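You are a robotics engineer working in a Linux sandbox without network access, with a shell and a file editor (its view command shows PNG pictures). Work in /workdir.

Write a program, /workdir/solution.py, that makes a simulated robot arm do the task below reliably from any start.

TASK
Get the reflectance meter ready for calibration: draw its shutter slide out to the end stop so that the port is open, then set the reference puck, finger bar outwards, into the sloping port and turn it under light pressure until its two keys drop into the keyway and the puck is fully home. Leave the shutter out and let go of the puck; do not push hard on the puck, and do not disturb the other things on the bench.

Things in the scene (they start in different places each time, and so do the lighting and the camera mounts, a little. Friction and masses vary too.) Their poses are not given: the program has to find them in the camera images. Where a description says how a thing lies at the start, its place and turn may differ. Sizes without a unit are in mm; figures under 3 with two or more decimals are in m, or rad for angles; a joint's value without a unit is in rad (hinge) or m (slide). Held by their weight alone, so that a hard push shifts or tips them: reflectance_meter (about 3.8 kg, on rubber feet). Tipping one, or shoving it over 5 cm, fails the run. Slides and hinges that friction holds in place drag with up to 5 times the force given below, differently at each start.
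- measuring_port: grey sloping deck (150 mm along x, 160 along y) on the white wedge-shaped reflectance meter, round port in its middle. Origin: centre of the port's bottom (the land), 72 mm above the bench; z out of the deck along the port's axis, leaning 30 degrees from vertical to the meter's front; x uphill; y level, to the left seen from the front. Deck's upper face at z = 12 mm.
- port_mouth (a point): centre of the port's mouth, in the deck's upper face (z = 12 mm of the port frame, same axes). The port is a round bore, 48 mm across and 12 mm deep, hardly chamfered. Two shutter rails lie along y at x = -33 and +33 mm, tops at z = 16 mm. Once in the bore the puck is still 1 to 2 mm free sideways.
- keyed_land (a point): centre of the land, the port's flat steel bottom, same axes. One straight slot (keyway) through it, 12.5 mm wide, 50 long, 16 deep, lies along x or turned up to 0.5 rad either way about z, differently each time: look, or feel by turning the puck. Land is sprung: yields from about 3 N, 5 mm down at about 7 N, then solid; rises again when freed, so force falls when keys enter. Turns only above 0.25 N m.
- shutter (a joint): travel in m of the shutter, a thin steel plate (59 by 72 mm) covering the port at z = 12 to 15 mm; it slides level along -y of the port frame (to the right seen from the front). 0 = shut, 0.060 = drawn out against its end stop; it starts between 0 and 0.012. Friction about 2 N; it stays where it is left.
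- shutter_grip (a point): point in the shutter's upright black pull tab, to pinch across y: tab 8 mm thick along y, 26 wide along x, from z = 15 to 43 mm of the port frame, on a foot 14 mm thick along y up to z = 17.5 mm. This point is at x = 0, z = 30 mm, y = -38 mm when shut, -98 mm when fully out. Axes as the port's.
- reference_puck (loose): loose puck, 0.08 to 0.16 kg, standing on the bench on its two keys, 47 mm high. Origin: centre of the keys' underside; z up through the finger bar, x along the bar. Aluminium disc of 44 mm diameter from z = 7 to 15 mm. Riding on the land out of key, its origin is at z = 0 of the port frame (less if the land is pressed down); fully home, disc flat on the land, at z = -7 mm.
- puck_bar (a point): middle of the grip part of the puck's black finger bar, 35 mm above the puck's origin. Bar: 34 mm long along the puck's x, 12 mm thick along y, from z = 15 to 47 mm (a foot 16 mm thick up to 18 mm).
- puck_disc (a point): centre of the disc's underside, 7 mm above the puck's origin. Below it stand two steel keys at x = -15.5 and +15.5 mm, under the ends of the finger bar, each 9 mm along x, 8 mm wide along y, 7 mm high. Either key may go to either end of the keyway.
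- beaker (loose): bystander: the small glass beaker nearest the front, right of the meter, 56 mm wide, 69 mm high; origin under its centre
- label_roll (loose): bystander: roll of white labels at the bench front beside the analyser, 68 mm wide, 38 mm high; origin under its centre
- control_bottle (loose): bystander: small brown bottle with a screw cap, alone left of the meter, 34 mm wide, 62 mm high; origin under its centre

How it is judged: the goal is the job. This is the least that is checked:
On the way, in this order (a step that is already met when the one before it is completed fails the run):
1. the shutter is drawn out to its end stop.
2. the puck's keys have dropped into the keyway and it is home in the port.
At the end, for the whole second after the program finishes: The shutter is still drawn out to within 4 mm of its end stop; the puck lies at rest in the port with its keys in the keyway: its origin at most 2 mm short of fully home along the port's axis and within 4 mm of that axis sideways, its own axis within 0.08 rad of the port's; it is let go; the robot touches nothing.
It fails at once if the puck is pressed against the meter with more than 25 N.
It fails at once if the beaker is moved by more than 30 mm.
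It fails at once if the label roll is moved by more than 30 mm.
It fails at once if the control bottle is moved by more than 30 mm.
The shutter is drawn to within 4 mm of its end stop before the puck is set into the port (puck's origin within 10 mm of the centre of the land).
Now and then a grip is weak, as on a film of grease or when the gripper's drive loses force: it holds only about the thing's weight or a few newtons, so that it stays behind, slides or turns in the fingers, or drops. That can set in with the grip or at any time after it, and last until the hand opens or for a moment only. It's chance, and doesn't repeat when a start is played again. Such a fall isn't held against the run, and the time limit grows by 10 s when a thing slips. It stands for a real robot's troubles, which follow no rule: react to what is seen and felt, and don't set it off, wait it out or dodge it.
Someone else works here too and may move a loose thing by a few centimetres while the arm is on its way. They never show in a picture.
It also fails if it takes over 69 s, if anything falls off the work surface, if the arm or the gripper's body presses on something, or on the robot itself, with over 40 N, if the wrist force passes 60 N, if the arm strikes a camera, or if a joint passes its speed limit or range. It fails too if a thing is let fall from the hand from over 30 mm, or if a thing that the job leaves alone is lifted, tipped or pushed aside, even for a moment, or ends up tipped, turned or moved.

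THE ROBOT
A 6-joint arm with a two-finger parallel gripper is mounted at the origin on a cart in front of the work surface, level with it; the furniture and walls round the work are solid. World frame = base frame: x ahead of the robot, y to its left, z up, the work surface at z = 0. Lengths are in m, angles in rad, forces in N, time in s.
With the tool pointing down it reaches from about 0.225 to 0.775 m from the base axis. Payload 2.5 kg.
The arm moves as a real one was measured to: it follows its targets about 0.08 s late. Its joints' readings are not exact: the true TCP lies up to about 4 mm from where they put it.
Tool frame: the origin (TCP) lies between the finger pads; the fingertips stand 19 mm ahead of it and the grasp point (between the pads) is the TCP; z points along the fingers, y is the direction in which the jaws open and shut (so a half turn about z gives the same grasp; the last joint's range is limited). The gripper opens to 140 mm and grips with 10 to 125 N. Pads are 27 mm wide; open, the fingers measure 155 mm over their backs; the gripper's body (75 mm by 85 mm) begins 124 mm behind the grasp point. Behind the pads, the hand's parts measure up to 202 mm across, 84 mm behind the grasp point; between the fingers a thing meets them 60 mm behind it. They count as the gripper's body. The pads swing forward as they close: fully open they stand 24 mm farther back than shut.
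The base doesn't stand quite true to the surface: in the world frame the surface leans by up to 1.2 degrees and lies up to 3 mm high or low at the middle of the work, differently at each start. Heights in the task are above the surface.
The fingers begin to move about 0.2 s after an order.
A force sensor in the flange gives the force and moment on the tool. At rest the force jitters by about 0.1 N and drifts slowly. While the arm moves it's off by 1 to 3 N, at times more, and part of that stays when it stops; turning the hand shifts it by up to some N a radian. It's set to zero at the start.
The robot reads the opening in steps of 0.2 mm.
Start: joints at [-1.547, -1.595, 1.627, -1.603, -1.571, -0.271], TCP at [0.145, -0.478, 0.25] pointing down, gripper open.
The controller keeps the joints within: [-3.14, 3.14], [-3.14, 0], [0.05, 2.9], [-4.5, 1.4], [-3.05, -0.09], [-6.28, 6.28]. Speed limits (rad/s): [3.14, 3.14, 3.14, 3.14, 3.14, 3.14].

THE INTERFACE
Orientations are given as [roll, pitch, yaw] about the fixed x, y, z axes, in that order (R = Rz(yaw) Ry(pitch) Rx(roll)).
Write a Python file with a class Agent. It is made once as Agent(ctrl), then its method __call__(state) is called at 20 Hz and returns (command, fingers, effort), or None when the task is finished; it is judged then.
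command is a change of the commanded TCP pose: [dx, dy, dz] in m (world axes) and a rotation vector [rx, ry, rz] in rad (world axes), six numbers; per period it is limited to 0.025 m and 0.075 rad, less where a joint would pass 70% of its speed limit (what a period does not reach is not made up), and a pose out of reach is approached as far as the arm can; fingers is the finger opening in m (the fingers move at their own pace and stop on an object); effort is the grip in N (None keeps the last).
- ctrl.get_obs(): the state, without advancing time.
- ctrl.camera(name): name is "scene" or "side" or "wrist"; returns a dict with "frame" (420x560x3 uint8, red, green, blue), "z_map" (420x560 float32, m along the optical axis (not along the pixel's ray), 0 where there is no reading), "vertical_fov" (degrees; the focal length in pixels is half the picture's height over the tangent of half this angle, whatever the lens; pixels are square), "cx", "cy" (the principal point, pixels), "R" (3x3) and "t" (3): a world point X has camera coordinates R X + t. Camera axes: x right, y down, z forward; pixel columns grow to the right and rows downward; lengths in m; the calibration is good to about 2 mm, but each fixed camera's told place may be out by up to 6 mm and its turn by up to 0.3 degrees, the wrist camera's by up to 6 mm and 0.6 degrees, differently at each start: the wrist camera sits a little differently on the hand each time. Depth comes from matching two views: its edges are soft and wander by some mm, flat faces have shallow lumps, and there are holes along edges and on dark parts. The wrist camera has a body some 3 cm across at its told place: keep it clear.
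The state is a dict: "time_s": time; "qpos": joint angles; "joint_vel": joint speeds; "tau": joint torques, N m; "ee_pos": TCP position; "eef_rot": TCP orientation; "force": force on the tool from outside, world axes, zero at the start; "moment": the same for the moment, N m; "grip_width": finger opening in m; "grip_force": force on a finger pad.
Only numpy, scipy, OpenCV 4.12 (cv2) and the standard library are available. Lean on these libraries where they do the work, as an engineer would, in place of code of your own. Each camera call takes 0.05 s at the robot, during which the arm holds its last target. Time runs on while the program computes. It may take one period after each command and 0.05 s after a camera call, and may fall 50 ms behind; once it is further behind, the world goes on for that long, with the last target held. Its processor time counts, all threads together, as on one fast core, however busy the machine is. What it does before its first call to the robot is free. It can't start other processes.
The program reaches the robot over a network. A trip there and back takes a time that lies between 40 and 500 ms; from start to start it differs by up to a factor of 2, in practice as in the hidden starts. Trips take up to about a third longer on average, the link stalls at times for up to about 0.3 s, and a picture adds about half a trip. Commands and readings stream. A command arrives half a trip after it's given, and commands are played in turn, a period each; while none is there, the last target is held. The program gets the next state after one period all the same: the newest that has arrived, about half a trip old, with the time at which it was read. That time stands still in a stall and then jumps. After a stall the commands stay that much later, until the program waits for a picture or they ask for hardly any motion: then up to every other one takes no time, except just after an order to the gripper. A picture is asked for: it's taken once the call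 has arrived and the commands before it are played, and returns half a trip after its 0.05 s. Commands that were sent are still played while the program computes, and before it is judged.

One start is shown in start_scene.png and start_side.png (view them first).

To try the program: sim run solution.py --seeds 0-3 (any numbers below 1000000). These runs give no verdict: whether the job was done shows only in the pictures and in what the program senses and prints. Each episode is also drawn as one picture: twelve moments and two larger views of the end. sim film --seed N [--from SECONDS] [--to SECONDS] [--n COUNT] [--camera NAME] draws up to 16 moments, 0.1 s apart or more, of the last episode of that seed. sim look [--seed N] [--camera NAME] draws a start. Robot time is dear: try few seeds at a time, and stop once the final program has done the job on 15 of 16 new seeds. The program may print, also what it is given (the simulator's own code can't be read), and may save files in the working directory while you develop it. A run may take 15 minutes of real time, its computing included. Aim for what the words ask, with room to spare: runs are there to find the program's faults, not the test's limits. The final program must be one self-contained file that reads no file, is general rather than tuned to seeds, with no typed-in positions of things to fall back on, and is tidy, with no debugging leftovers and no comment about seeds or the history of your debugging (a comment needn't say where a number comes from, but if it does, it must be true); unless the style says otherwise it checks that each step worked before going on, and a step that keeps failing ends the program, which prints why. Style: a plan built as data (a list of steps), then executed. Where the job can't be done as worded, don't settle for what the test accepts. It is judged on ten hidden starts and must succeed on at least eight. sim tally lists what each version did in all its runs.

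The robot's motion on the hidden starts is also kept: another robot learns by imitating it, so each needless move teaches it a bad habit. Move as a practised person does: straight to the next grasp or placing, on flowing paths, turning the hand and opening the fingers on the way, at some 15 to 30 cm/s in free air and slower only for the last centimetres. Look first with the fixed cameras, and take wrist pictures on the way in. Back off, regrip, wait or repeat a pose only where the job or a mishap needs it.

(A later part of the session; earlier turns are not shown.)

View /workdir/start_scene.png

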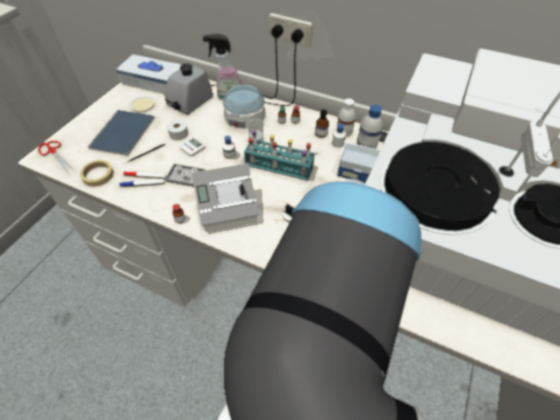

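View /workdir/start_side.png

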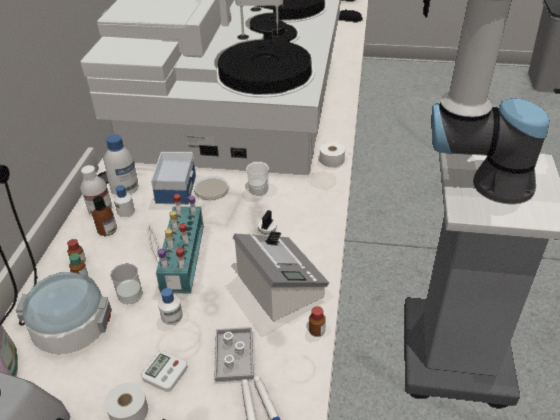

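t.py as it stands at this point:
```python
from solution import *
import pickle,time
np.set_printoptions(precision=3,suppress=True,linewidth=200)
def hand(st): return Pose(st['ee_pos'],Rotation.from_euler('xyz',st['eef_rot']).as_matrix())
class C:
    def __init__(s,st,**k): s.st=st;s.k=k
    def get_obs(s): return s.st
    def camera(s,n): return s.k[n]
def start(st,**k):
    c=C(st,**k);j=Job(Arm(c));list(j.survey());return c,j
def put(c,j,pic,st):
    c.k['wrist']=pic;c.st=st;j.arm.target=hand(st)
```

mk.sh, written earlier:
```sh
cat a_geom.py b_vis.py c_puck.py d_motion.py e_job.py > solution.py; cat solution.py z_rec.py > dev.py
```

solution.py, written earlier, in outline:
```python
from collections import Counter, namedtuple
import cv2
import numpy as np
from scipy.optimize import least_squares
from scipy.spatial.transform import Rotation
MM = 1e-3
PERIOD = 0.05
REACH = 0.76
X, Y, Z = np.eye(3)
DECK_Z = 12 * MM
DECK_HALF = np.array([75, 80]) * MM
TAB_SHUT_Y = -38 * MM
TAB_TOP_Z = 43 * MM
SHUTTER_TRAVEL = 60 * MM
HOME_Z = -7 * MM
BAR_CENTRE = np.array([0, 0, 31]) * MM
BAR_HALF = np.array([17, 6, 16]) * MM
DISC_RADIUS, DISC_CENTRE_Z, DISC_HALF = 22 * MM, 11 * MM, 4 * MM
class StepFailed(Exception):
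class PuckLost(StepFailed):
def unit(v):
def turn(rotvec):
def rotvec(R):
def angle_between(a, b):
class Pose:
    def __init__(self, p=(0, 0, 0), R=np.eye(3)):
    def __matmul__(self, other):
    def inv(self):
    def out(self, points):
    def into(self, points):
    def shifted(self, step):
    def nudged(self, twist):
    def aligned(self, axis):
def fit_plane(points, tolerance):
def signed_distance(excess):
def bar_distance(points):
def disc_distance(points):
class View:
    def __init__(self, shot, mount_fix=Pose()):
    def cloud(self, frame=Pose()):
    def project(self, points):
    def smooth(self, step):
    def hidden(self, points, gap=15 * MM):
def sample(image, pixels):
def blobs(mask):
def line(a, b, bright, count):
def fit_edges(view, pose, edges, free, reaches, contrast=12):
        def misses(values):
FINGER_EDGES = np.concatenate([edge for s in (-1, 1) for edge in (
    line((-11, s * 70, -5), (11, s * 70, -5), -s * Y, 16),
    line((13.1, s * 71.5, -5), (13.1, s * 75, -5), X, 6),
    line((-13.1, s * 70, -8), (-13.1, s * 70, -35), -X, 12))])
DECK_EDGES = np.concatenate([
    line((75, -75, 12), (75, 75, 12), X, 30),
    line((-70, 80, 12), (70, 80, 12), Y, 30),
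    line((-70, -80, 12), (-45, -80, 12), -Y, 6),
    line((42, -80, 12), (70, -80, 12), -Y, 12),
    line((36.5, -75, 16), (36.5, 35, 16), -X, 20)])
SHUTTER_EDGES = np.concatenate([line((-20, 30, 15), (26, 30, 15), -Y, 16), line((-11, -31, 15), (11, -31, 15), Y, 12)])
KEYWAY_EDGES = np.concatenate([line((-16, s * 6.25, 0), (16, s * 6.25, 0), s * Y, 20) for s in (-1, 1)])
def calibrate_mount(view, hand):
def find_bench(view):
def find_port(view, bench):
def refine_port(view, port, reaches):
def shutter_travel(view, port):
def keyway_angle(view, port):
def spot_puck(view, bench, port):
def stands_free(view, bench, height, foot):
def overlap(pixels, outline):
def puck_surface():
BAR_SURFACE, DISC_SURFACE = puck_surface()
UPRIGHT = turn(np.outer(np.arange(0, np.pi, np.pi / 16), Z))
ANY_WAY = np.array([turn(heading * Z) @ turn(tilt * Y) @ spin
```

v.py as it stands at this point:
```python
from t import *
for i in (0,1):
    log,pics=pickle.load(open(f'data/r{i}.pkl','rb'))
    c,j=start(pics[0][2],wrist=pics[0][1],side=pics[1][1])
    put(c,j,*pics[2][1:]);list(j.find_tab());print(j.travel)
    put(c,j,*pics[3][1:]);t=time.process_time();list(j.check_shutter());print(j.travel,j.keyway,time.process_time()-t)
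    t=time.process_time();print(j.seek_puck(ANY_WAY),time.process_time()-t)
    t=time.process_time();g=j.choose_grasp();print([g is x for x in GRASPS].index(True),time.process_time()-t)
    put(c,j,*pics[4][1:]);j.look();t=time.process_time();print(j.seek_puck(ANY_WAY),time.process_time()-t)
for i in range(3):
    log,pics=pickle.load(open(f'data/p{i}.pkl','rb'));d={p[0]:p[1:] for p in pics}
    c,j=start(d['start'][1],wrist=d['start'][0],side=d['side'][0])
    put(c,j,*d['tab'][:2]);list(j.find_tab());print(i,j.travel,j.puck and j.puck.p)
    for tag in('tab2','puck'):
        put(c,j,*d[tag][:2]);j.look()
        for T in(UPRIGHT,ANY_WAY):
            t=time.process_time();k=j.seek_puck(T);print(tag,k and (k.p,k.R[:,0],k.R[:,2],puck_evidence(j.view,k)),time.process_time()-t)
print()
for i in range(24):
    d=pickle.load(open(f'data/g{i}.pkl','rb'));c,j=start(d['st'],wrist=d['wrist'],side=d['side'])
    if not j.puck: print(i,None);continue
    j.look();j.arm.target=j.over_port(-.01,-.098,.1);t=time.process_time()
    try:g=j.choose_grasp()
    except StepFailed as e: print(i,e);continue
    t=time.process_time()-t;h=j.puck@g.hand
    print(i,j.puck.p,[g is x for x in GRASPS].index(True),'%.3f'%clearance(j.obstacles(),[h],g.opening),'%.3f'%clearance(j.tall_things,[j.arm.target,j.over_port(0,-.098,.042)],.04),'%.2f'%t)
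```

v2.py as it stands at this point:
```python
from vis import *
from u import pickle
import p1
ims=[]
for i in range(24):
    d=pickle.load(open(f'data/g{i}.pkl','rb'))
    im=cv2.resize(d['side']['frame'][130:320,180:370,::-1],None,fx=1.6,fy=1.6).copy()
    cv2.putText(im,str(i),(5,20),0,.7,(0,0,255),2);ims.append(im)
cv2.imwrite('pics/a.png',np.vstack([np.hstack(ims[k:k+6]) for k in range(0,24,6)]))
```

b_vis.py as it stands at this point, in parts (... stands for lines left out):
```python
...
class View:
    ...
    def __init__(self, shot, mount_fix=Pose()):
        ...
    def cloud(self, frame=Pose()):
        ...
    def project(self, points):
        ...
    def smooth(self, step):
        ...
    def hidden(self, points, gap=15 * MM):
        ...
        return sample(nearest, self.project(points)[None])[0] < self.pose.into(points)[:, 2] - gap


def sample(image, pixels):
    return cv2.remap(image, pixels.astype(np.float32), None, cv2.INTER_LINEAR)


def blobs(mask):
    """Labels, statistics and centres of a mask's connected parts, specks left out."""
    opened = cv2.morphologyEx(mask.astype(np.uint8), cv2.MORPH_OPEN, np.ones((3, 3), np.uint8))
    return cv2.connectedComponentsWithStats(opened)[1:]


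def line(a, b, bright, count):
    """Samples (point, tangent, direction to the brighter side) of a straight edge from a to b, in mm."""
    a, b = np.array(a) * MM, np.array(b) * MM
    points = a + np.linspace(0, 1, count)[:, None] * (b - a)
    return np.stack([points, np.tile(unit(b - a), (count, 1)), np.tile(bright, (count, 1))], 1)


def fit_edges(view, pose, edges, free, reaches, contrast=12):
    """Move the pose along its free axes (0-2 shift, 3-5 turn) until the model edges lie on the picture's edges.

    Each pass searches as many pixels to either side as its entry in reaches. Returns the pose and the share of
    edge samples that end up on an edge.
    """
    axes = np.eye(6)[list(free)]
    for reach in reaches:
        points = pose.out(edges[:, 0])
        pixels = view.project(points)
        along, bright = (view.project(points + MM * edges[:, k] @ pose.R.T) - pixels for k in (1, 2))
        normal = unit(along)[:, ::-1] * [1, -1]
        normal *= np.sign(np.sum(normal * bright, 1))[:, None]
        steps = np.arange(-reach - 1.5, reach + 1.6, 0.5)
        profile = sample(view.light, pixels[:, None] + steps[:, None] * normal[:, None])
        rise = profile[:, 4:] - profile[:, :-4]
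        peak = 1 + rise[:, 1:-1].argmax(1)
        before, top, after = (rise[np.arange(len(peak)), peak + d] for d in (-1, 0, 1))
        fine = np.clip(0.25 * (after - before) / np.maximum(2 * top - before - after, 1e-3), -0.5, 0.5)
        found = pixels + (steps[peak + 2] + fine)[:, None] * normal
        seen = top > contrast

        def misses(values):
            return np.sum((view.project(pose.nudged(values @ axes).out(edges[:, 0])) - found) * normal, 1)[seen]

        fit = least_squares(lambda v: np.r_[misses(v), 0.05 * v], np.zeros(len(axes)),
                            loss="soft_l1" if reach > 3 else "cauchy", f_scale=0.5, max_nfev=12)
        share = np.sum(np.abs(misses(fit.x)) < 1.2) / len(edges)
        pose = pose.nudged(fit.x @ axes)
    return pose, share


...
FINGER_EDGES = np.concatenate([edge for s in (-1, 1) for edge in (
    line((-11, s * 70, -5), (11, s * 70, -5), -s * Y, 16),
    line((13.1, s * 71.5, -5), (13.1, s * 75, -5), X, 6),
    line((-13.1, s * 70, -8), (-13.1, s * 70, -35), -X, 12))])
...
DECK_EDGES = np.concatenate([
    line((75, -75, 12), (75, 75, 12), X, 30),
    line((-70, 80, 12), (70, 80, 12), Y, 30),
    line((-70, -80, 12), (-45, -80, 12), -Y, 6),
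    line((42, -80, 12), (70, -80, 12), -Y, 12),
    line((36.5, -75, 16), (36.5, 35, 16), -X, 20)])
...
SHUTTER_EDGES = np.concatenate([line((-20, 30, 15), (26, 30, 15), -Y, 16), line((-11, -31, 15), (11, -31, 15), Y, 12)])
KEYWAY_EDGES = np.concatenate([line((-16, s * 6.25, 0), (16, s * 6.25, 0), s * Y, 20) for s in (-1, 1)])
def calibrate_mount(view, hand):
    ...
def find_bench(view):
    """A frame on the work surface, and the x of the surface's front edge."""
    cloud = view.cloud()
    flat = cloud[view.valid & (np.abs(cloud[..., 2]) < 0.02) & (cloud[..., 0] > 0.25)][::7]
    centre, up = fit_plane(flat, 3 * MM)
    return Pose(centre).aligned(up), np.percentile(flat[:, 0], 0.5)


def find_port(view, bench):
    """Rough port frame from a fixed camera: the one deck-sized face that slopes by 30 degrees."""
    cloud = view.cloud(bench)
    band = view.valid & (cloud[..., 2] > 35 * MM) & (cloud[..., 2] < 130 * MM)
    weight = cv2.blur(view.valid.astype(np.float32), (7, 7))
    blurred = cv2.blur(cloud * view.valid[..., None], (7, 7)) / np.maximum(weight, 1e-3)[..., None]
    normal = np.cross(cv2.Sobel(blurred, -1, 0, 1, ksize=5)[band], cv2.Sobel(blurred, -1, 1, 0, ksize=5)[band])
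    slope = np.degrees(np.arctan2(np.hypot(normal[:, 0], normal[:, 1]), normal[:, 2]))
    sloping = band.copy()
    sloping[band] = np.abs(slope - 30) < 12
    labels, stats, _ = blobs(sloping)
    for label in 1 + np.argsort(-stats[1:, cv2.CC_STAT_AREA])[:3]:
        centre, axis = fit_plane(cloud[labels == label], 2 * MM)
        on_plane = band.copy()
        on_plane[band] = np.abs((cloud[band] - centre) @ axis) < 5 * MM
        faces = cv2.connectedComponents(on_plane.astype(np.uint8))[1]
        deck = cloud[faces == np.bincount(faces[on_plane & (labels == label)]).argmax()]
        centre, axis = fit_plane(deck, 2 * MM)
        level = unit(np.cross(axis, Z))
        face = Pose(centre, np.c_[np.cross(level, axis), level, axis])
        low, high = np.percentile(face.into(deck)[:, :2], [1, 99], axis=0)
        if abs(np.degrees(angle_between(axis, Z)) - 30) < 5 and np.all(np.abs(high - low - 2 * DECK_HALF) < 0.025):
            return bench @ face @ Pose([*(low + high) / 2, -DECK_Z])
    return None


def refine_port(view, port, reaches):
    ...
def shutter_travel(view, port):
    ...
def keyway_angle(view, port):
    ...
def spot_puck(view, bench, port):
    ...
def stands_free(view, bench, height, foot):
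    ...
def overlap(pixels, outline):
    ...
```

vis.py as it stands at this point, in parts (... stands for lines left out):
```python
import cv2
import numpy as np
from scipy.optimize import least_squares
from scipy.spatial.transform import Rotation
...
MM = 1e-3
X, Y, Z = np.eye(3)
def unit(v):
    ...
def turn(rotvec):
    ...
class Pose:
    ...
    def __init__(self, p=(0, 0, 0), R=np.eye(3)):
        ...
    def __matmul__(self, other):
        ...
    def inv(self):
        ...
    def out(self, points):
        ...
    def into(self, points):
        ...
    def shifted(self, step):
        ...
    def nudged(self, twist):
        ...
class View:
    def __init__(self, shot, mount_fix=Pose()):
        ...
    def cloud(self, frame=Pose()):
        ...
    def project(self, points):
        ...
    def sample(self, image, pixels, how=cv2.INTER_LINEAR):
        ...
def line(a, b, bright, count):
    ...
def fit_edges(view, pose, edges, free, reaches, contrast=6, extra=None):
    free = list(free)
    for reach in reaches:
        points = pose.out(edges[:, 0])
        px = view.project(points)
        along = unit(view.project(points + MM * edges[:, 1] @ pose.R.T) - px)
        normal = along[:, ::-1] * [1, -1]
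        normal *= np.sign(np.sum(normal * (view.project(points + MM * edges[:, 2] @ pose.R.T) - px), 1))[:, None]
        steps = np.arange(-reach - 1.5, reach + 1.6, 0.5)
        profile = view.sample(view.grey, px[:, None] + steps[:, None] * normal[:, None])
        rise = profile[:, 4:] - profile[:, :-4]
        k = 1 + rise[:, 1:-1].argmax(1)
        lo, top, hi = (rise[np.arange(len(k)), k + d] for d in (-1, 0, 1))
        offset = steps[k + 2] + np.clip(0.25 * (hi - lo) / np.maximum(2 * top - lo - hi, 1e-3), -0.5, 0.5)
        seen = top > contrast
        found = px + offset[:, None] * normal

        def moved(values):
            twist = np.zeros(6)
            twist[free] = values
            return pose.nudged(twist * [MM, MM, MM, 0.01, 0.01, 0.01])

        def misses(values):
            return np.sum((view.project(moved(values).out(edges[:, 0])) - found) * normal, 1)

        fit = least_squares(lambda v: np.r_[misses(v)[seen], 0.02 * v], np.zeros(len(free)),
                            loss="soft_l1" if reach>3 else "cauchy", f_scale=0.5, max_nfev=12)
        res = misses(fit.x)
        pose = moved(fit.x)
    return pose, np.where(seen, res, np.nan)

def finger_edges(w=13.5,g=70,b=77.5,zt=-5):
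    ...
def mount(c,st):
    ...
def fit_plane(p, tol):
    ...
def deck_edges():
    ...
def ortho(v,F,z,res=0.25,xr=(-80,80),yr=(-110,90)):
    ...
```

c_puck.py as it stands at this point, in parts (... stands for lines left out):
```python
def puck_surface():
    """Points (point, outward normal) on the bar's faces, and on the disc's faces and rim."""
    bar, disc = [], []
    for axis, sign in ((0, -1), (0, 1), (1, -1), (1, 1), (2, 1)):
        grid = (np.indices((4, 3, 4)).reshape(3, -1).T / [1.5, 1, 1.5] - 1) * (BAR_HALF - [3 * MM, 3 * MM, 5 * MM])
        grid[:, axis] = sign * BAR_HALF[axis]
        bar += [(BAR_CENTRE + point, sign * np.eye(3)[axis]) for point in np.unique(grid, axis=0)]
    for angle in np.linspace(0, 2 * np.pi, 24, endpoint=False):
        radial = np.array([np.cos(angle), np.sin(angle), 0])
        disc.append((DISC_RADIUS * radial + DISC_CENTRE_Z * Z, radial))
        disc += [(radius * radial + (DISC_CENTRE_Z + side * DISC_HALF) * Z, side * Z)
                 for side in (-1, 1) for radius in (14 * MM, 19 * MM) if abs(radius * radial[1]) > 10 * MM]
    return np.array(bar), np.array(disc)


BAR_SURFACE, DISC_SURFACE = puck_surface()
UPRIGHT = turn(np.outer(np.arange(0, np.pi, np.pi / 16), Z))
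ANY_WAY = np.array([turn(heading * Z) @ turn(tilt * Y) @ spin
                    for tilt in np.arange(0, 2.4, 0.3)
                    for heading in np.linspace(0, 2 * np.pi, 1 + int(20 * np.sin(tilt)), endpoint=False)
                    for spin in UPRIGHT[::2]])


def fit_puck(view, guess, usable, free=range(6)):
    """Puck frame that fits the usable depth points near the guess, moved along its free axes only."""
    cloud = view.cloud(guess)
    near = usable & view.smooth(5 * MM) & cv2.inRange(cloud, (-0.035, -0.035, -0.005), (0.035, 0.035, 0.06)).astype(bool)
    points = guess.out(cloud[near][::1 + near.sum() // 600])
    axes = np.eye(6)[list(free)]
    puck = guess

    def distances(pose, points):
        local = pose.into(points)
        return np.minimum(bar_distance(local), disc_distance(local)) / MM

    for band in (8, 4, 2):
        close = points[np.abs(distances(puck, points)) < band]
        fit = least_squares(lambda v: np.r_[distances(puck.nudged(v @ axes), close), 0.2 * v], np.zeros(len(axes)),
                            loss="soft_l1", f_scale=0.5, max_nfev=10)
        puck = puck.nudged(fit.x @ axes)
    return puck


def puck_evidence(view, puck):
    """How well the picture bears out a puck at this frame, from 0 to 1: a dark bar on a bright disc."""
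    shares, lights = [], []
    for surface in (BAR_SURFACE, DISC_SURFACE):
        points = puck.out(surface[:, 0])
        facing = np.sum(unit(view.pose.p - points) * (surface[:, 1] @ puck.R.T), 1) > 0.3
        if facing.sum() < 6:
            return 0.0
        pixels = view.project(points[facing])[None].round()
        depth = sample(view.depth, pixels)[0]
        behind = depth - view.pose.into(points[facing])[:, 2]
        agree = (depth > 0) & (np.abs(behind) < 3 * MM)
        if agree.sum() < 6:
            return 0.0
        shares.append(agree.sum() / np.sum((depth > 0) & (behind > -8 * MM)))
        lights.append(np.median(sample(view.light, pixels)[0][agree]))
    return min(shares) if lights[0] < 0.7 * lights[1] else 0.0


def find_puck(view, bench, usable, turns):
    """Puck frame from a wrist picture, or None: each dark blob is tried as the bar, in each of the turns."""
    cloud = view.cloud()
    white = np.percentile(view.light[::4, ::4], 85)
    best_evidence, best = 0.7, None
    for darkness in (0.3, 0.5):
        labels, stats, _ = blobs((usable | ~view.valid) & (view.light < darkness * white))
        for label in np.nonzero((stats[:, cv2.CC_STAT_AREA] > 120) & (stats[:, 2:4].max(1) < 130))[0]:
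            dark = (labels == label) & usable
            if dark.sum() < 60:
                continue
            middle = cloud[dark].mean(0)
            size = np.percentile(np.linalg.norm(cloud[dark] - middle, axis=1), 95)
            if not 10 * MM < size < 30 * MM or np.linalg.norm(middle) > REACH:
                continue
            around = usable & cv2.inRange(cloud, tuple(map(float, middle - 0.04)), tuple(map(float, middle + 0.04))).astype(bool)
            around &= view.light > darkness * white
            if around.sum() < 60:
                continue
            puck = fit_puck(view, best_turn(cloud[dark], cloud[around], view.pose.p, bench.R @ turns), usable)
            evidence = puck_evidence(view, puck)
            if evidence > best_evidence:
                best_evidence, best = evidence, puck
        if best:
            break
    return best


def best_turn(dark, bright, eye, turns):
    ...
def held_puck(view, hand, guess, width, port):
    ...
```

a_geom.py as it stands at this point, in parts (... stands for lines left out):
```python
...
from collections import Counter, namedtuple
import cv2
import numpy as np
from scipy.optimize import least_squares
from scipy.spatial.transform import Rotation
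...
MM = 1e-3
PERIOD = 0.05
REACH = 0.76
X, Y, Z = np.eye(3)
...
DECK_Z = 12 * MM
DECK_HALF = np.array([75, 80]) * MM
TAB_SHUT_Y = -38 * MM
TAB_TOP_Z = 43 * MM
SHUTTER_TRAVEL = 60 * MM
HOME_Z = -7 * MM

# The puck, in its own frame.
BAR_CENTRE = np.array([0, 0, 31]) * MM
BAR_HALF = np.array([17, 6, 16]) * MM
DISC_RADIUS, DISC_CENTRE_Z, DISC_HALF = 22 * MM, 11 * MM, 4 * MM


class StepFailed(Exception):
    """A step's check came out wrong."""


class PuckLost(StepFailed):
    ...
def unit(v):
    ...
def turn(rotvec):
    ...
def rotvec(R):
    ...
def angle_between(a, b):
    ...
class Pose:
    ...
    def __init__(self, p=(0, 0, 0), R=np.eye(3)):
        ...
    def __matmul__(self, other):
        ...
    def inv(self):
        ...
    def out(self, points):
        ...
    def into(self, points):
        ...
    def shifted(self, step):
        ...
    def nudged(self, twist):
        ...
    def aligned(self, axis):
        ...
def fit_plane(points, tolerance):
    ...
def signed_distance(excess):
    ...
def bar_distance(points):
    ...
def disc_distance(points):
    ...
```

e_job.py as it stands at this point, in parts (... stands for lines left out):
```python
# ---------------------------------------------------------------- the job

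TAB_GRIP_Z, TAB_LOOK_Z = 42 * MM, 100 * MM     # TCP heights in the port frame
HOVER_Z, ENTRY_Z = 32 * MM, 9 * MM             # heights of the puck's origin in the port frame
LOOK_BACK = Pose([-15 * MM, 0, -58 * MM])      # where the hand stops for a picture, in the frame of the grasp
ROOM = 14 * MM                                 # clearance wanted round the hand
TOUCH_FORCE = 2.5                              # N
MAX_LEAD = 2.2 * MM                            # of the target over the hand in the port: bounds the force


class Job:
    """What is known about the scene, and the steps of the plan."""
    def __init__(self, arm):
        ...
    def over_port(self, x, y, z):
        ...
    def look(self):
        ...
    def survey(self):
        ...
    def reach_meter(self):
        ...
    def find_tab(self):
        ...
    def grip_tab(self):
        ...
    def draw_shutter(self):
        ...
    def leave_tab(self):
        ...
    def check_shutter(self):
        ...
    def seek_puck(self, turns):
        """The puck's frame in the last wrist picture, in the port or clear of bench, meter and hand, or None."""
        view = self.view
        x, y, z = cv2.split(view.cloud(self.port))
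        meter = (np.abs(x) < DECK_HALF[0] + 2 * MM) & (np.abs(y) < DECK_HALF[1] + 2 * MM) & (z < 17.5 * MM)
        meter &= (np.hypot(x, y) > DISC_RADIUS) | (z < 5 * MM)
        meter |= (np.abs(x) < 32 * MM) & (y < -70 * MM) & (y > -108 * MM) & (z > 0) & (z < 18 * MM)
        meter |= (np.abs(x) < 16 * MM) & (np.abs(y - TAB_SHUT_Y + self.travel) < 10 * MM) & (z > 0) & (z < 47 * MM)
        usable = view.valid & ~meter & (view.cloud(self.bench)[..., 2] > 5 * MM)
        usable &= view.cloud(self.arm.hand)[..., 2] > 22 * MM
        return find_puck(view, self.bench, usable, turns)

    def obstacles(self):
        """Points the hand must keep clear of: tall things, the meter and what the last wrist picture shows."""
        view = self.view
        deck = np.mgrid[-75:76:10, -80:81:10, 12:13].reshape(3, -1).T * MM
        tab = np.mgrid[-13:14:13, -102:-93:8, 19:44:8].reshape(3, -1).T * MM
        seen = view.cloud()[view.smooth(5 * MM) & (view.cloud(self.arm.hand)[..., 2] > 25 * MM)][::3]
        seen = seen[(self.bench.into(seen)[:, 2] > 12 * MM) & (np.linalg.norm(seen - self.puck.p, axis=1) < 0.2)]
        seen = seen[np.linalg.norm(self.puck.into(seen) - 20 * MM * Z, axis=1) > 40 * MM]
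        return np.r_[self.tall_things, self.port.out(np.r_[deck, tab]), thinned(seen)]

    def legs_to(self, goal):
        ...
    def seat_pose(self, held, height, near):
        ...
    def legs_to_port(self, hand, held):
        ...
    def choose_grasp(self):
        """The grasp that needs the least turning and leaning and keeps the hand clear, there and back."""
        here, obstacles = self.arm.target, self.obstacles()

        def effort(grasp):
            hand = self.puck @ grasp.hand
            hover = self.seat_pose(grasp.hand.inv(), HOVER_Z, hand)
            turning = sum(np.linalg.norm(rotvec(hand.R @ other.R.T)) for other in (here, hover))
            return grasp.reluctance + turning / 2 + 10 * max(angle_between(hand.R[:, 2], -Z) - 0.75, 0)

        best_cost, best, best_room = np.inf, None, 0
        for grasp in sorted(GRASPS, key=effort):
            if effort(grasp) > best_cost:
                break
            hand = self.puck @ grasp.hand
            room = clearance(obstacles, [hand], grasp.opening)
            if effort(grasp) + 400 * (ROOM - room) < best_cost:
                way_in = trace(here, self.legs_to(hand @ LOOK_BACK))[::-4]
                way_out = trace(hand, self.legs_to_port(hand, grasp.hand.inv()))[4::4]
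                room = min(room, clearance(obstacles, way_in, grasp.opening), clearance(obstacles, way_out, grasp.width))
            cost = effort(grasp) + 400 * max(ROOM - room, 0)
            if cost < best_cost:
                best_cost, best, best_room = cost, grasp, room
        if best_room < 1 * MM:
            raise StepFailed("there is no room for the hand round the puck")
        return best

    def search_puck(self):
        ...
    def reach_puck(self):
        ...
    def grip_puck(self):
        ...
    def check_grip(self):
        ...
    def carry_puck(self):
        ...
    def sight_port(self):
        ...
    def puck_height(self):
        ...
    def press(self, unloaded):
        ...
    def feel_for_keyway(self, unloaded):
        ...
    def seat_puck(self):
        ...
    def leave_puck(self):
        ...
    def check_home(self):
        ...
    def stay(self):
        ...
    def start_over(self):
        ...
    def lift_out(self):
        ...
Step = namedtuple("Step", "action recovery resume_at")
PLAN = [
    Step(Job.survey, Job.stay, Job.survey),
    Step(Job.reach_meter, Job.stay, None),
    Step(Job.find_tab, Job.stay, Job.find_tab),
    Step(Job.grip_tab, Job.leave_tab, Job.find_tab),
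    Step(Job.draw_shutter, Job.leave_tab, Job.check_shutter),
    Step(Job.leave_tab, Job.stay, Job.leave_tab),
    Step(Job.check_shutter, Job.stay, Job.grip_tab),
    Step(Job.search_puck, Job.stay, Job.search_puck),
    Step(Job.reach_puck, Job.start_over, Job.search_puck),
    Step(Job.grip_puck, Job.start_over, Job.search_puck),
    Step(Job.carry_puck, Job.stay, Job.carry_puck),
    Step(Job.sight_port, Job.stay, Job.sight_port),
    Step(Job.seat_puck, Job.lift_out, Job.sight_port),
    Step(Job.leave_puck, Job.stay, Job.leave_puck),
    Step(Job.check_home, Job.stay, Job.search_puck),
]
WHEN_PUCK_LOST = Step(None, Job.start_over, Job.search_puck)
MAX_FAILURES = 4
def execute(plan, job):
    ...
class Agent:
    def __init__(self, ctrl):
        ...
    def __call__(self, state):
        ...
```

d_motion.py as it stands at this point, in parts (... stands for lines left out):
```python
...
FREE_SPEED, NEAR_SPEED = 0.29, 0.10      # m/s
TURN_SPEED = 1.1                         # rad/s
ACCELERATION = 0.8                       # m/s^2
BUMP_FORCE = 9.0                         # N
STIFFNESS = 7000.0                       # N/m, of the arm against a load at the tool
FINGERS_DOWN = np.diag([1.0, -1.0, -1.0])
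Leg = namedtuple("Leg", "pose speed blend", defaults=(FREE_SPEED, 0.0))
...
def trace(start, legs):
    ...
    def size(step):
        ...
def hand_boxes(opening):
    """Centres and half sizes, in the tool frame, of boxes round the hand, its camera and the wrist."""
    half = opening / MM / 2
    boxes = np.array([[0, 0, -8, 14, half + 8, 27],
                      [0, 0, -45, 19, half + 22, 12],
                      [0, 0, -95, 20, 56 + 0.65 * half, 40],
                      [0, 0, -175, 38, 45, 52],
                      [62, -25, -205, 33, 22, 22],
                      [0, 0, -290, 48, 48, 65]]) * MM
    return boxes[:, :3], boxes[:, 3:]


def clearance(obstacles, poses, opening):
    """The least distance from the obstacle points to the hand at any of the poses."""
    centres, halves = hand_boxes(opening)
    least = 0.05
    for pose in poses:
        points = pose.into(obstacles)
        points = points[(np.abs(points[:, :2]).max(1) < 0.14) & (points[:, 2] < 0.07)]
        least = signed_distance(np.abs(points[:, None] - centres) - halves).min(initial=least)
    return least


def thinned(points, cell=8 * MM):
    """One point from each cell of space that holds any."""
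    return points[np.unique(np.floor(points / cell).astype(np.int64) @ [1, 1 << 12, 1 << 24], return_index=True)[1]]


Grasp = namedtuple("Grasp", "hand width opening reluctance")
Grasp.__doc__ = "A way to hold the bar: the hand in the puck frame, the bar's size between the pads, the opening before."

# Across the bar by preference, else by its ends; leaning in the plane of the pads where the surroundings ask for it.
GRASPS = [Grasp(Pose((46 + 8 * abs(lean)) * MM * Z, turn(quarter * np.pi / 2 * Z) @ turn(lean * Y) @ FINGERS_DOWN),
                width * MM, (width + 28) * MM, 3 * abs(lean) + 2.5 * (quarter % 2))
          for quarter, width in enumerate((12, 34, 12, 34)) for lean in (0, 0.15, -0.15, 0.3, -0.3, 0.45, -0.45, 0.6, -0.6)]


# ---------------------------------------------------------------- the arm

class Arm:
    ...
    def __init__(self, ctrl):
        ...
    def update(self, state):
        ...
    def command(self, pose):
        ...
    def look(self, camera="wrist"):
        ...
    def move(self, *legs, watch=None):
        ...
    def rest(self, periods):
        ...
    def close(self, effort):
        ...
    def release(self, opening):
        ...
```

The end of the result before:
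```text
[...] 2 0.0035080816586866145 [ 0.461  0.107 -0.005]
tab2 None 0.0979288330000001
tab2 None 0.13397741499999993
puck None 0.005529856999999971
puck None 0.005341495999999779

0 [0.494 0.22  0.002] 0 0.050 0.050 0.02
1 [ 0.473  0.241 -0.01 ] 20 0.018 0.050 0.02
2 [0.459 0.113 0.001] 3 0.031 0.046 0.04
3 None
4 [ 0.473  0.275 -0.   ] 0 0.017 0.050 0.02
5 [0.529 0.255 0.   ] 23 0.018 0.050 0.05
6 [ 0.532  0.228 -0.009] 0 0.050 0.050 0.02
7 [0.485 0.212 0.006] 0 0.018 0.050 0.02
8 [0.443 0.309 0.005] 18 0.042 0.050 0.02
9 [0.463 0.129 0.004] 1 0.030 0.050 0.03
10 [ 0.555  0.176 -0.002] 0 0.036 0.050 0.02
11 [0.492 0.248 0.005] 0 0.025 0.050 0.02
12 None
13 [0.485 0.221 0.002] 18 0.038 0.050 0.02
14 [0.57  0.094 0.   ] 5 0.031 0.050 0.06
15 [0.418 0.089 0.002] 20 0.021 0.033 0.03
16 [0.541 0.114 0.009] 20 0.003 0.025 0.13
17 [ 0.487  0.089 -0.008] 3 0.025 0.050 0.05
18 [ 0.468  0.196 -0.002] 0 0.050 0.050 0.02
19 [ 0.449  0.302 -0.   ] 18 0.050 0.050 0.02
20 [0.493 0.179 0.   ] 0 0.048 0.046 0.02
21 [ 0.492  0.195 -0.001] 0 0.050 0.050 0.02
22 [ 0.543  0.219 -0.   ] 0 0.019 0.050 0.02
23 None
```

```bash
cd /workdir; cat > v.py <<'E'
from t import *
import solution as S
ims=[]
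old=S.puck_evidence
def ev(view,puck):
    e=old(view,puck);print('   ev',e,puck.p,puck.R[:,2])
    u=view.project(puck.out([0,0,.025])).astype(int)
    if min(u)<45 or u[1]>375 or u[0]>515: return e
    sl=np.s_[u[1]-45:u[1]+45,u[0]-45:u[0]+45]
    im=cv2.cvtColor(cv2.resize(view.light[sl].astype(np.uint8),None,fx=5,fy=5,interpolation=0),cv2.COLOR_GRAY2BGR)
    z=view.cloud(puck)[sl][...,2];zc=cv2.applyColorMap(np.clip((z+.005)/.055*255,0,255).astype(np.uint8),cv2.COLORMAP_JET);zc[~view.valid[sl]]=0
    for surf in(BAR_SURFACE,DISC_SURFACE):
        P=puck.out(surf[:,0]);f=np.sum(unit(view.pose.p-P)*(surf[:,1]@puck.R.T),1)>.3
        px=view.project(P[f]);dd=sample(view.depth,px[None].round())[0]-view.pose.into(P[f])[:,2]
        for q,d in zip(px,dd): cv2.circle(im,tuple(((q-u+45.5)*5).astype(int).tolist()),2,(0,255,0) if abs(d)<.003 else (0,0,255) if d>0 else (255,0,0),-1)
    ims.append(np.vstack([im,cv2.resize(zc,None,fx=5,fy=5,interpolation=0)]));return e
for i,tags in ((0,['puck']),(1,['tab2','puck'])):
    log,pics=pickle.load(open(f'data/p{i}.pkl','rb'));d={p[0]:p[1:] for p in pics}
    c,j=start(d['start'][1],wrist=d['start'][0],side=d['side'][0])
    S.puck_evidence=old
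    put(c,j,*d['tab'][:2]);list(j.find_tab())
    S.puck_evidence=ev
    for tag in tags:
        put(c,j,*d[tag][:2]);j.look();print(i,tag);j.seek_puck(UPRIGHT)
cv2.imwrite('pics/a.png',np.hstack(ims[:4]))
for i in (5,16):
    d=pickle.load(open(f'data/g{i}.pkl','rb'));c,j=start(d['st'],wrist=d['wrist'],side=d['side'])
    j.look();j.arm.target=here=j.over_port(-.01,-.098,.1);O=j.obstacles()
    for n,g in enumerate(GRASPS):
        h=j.puck@g.hand
        print(i,n,*['%5.1f'%(clearance(o,[h],g.opening)/MM) for o in (j.tall_things,O)],'%5.1f'%(clearance(O,trace(here,j.legs_to(h@LOOK_BACK)),g.opening)/MM),'%5.1f'%(clearance(O,trace(h,j.legs_to_port(h,g.hand.inv())),g.width)/MM))
E
OMP_NUM_THREADS=1 python3 v.py
```

View /workdir/pics/a.png

```text
0 puck
   ev 0.0 [ 0.482  0.221 -0.005] [0.237 0.048 0.97 ]
   ev 0.0 [ 0.483  0.222 -0.006] [0.239 0.028 0.971]
1 tab2
   ev 0.6923076923076923 [ 0.602  0.314 -0.   ] [ 0.004 -0.023  1.   ]
   ev 0.0 [ 0.486  0.552 -0.002] [0.032 0.001 0.999]
   ev 0.6363636363636364 [ 0.602  0.314 -0.   ] [ 0.001 -0.024  1.   ]
1 puck
   ev 0.75 [0.602 0.312 0.   ] [ 0.027 -0.031  0.999]
5 0  50.0   6.6  38.0  15.7
5 1  50.0   6.6  38.0  15.7
5 2  50.0   6.7  38.0  15.9
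5 3  50.0   6.6  37.1  15.7
5 4  50.0  10.8  38.0  18.5
5 5  50.0   6.8  37.0  16.0
5 6  45.9  18.5  38.0  24.2
5 7  50.0   7.7  37.6  16.9
5 8  11.4  11.4  10.4  11.4
5 9  50.0  25.3  27.5  28.3
5 10  50.0  24.8  34.5  27.8
5 11  50.0  24.9  21.7  27.9
5 12  50.0  23.1  38.1  26.3
5 13  50.0  24.0  14.6  27.1
5 14  50.0  20.2  38.2  23.9
5 15  50.0  22.5   7.9  24.5
5 16  50.0  17.4  38.2  22.1
5 17  50.0  12.5   3.5  12.5
5 18  50.0   6.6  36.0  15.7
5 19  50.0   6.7  35.8  15.9
5 20  50.0   6.6  35.9  15.7
5 21  50.0  10.8  35.8  18.5
5 22  50.0   6.6  32.3  15.7
5 23  45.9  18.5  36.2  24.2
5 24  50.0   6.8  28.1  16.0
5 25  11.4  11.4  16.3   7.1
5 26  50.0   7.7  23.4  16.9
5 27  50.0  25.3  38.2  28.3
5 28  50.0  24.9  38.1  27.9
5 29  50.0  24.8  38.4  27.8
5 30  50.0  24.0  36.8  27.1
5 31  50.0  23.1  38.5  26.3
5 32  50.0  22.5  33.4  24.5
5 33  50.0  20.2  38.6  23.9
5 34  50.0  12.5  28.2  12.5
5 35  50.0  17.4  38.6  22.1
16 0  -6.3  -6.3 -15.4  -5.2
16 1   2.9   2.9  -6.0   5.2
16 2 -18.5 -18.5 -20.0 -18.5
16 3  19.6   3.7   7.4  12.8
16 4 -30.0 -30.0 -24.2 -30.0
16 5  31.8   3.7  23.7  12.8
16 6 -37.8 -37.8 -36.9 -37.9
16 7  48.0   3.7  25.4  12.8
16 8 -43.6 -43.6 -37.6 -43.6
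16 9  -7.7  -7.7  -3.0  -7.3
16 10 -20.3 -20.3 -16.2 -20.3
16 11  -1.6  -1.6   8.4   1.4
16 12 -29.5 -29.5 -20.0 -29.5
16 13   9.2   9.2  12.1  15.1
16 14 -37.9 -37.9 -20.0 -37.9
16 15  22.5  21.2   7.7  21.2
16 16 -31.3 -31.3 -21.2 -31.3
16 17  33.9   9.2   0.2   9.2
16 18  -6.3  -6.3  -0.5  -5.2
16 19 -18.5 -18.5 -12.6 -18.5
16 20   2.9   2.9  15.0   5.2
16 21 -30.0 -30.0 -19.9 -30.0
16 22  19.6   3.7  25.5  12.8
16 23 -37.8 -37.8 -25.1 -37.9
16 24  31.8   3.7  25.7  12.8
16 25 -43.6 -43.6 -38.0 -43.6
16 26  48.0   3.7  25.9  12.8
16 27  -7.7  -7.7 -19.1  -7.3
16 28  -1.6  -1.6 -10.3   1.4
16 29 -20.3 -20.3 -19.9 -20.3
16 30   9.2   9.2  -1.3  15.6
16 31 -29.5 -29.5 -19.9 -29.5
16 32  22.5  21.2  10.5  21.2
16 33 -37.9 -37.9 -23.4 -37.9
16 34  33.9   9.2  18.7   9.2
16 35 -31.3 -31.3 -19.9 -31.3
```

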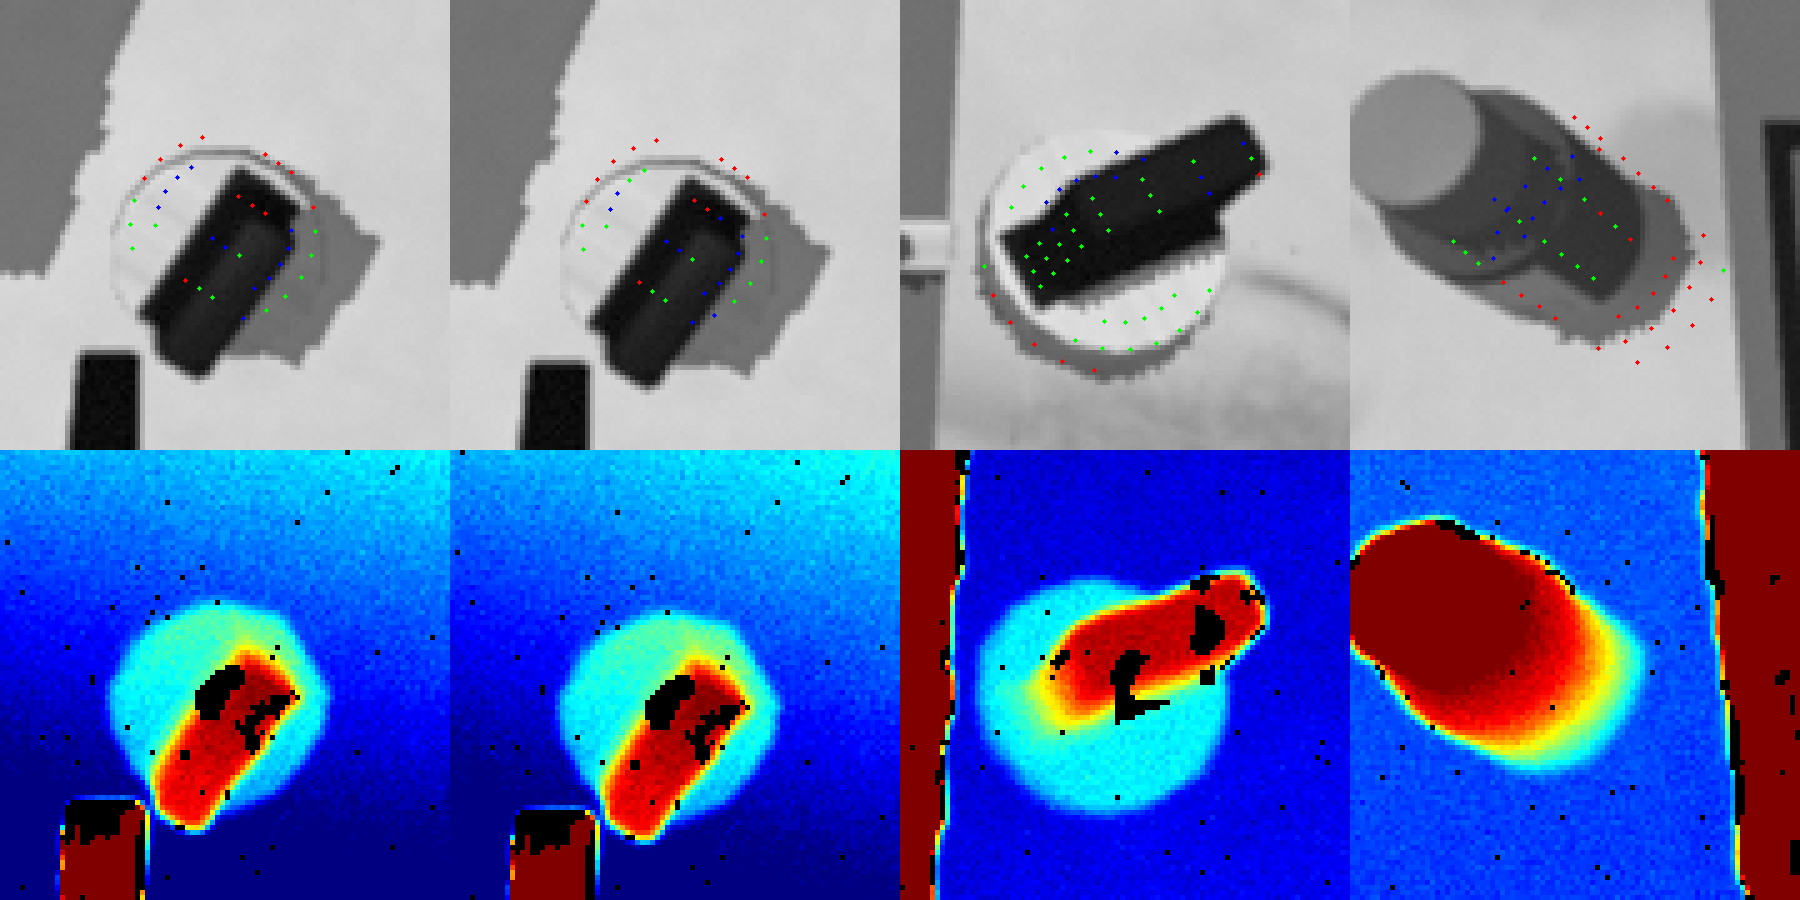

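```bash
cd /workdir; python3 - <<'E'
s=open('b_vis.py').read()
s=s.replace("def fit_edges(view, pose, edges, free, reaches, contrast=12):","def fit_edges(view, pose, edges, free, reaches, also=lambda pose: []):")
s=s.replace("""    Each pass searches as many pixels to either side as its entry in reaches. Returns the pose and the share of
    edge samples that end up on an edge.""","""    Each pass searches as many pixels to either side as its entry in reaches; also(pose) gives further misses to
    make small. Returns the pose and the share of edge samples that end up on an edge.""")
a=s.index("        seen = top > contrast");b=s.index("    return pose, share")
s=s[:a]+'''        seen = top > 12

        def misses(moved):
            return np.sum((view.project(moved.out(edges[:, 0])) - found) * normal, 1)[seen]

        def residuals(values):
            moved = pose.nudged(values @ axes)
            return np.r_[misses(moved), also(moved), 0.05 * values]

        fit = least_squares(residuals, np.zeros(len(axes)), loss="soft_l1" if reach > 3 else "cauchy",
                            f_scale=0.5, max_nfev=8)
        pose = pose.nudged(fit.x @ axes)
        share = np.sum(np.abs(misses(pose)) < 1.2) / len(edges)
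'''+s[b:]
s=s.replace('''def find_port(view''','''def refine_bench(view, bench):
    """The bench frame moved onto the surface as a wrist picture shows it."""
    cloud = view.cloud(bench)[::5, ::5]
    flat = cloud[view.valid[::5, ::5] & (np.abs(cloud[..., 2]) < 15 * MM)]
    if len(flat) < 300:
        return bench
    centre, up = fit_plane(flat, 1 * MM)
    return bench @ Pose(centre).aligned(up)


def find_port(view''')
open('b_vis.py','w').write(s)

s=open('c_puck.py').read()
a=s.index("def fit_puck(");b=s.index("def puck_evidence")
s=s[:a]+'''def bar_outline(eye):
    """Edge samples round the dark bar and its foot as they look from the eye, in the puck frame."""
    edges = []
    for centre, half in ((BAR_CENTRE + 1.5 * MM * Z, BAR_HALF - 1.5 * MM * Z), (FOOT_CENTRE, FOOT_HALF)):
        for i, j, k in ((0, 1, 2), (1, 2, 0), (2, 0, 1)):
            for a, b in ((-1, -1), (-1, 1), (1, -1), (1, 1)):
                first, second, along = a * np.eye(3)[i], b * np.eye(3)[j], np.eye(3)[k]
                middle = centre + (first + second) * half
                if ((eye - middle) @ first > 0) != ((eye - middle) @ second > 0) and half[k] > 3 * MM:
                    span = along * (half[k] - 2 * MM)
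                    edges.append(line((middle - span) / MM, (middle + span) / MM, unit(first + second), int(half[k] / MM)))
    edges = np.concatenate(edges)
    sights = (edges[:, 0] + 0.3 * MM * edges[:, 2])[:, None] + unit(eye - edges[:, :1]) * np.arange(-30, 31)[:, None] * MM
    on_dark = np.minimum(bar_distance(sights), signed_distance(np.abs(sights - FOOT_CENTRE) - FOOT_HALF)) < -0.1 * MM
    return edges[~on_dark.any(1)]


def fit_puck(view, guess, usable, free=range(6)):
    """Puck frame near the guess that fits the usable depth points and the bar's outline; only free axes move."""
    cloud = view.cloud(guess)
    near = usable & within(cloud, 27 * MM * Z, 35 * MM)
    axes = np.eye(6)[list(free)]
    puck = guess

    def distances(pose, points):
        local = pose.into(points)
        return np.minimum(bar_distance(local), disc_distance(local)) / MM

    def picked(mask, band):
        points = guess.out(cloud[mask][::1 + mask.sum() // 300])
        return points[np.abs(distances(puck, points)) < band]

    for band in (8, 4):
        points = picked(near, band)
        fit = least_squares(lambda v: np.r_[distances(puck.nudged(v @ axes), points), 0.2 * v], np.zeros(len(axes)),
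                            loss="soft_l1", max_nfev=8)
        puck = puck.nudged(fit.x @ axes)
    edges = bar_outline(puck.into(view.pose.p))
    edges = edges[~view.hidden(puck.out(edges[:, 0]), 40 * MM)]
    if len(edges) > 10:
        points = picked(near & view.smooth(4 * MM), 3)
        puck = fit_edges(view, puck, edges, free, (5, 2), lambda pose: 0.6 * distances(pose, points))[0]
    return puck


'''+s[b:]
s=s.replace("cv2.inRange(cloud, tuple(map(float, middle - 0.04)), tuple(map(float, middle + 0.04))).astype(bool)","within(cloud, middle, 40 * MM)")
s=s.replace("(np.abs(behind) < 3 * MM)","(np.abs(behind) < 4 * MM)").replace("(behind > -8 * MM)","(behind > -4 * MM)")
s=s.replace("        disc.append((DISC_RADIUS * radial + DISC_CENTRE_Z * Z, radial))\n","")
s=s.replace("on the disc's faces and rim","on the disc's two faces")
open('c_puck.py','w').write(s)
s=open('b_vis.py').read()
s=s.replace('''def blobs(mask)''','''def within(cloud, centre, half):
    """Mask of the pixels whose points lie in a cube."""
    return cv2.inRange(cloud, (centre - half).tolist(), (centre + half).tolist()) > 0


def blobs(mask)''').replace("(centre - half).tolist(), (centre + half).tolist()","tuple((centre - half).tolist()), tuple((centre + half).tolist())")
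open('b_vis.py','w').write(s)
s=open('a_geom.py').read()
s=s.replace("DISC_RADIUS, DISC","FOOT_CENTRE = np.array([0, 0, 16.5]) * MM\nFOOT_HALF = np.array([17, 8, 1.5]) * MM\nDISC_RADIUS, DISC")
open('a_geom.py','w').write(s)
s=open('e_job.py').read()
s=s.replace("        x, y, z = cv2.split(view.cloud(self.port))\n        meter =","        self.bench = refine_bench(view, self.bench)\n        x, y, z = cv2.split(view.cloud(self.port))\n        meter =")
s=s.replace("ROOM = 14 * MM  ","ROOM = 8 * MM   ")
s=s.replace('''        return np.r_[self.tall_things, self.port.out(np.r_[deck, tab]), thinned(seen)]''','''        exact = np.r_[self.port.out(np.r_[deck, tab]), thinned(seen)]
        doubt = np.r_[np.full(len(self.tall_things), 8 * MM), np.zeros(len(exact))]
        return np.c_[np.r_[self.tall_things, exact], doubt]''').replace('"""Points the hand must keep clear of: tall things, the meter and what the last wrist picture shows."""','"""Balls (centre, radius) to keep clear of: tall things, the meter and what the last wrist picture shows."""')
s=s.replace("best_room < 1 * MM","best_room < -2 * MM")
open('e_job.py','w').write(s)
s=open('d_motion.py').read()
s=s.replace('''        points = pose.into(obstacles)
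        points = points[(np.abs(points[:, :2]).max(1) < 0.14) & (points[:, 2] < 0.07)]
        least = signed_distance(np.abs(points[:, None] - centres) - halves).min(initial=least)''','''        points = pose.into(obstacles[:, :3])
        near = (np.abs(points[:, :2]).max(1) < 0.13) & (points[:, 2] < 0.06)
        gaps = signed_distance(np.abs(points[near, None] - centres) - halves) - obstacles[near, 3:]
        least = gaps.min(initial=least)''').replace("from the obstacle points to","from the obstacle balls to")
s=s.replace("56 + 0.65 * half","max(62, 48 + 0.76 * half)").replace("(width + 28)","(width + 24)")
open('d_motion.py','w').write(s)
s=open('v.py').read()
s=s[:s.index('for i in (5,16)')].replace("    ims.append(np.v","    for q in view.project(puck.out(bar_outline(puck.into(view.pose.p))[:,0])): cv2.circle(im,tuple(((q-u+45.5)*5).astype(int).tolist()),1,(0,255,255),-1)\n    ims.append(np.v").replace("j.seek_puck(UPRIGHT)","t=time.process_time();j.seek_puck(UPRIGHT);print(time.process_time()-t)")
open('v.py','w').write(s)
E
sh mk.sh; OMP_NUM_THREADS=1 python3 v.py
```

View /workdir/pics/a.png

```text
0 puck
   ev 0.9523809523809523 [ 0.481  0.22  -0.004] [-0.007  0.02   1.   ]
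0.04533479200000001
1 tab2
   ev 0.9565217391304348 [ 0.603  0.316 -0.   ] [ 0.008 -0.019  1.   ]
   ev 0.0 [ 0.486  0.549 -0.   ] [-0.04   0.13   0.991]
0.08068317299999994
1 puck
   ev 0.9473684210526315 [0.601 0.315 0.001] [ 0.043 -0.026  0.999]
0.043425970000000036
```

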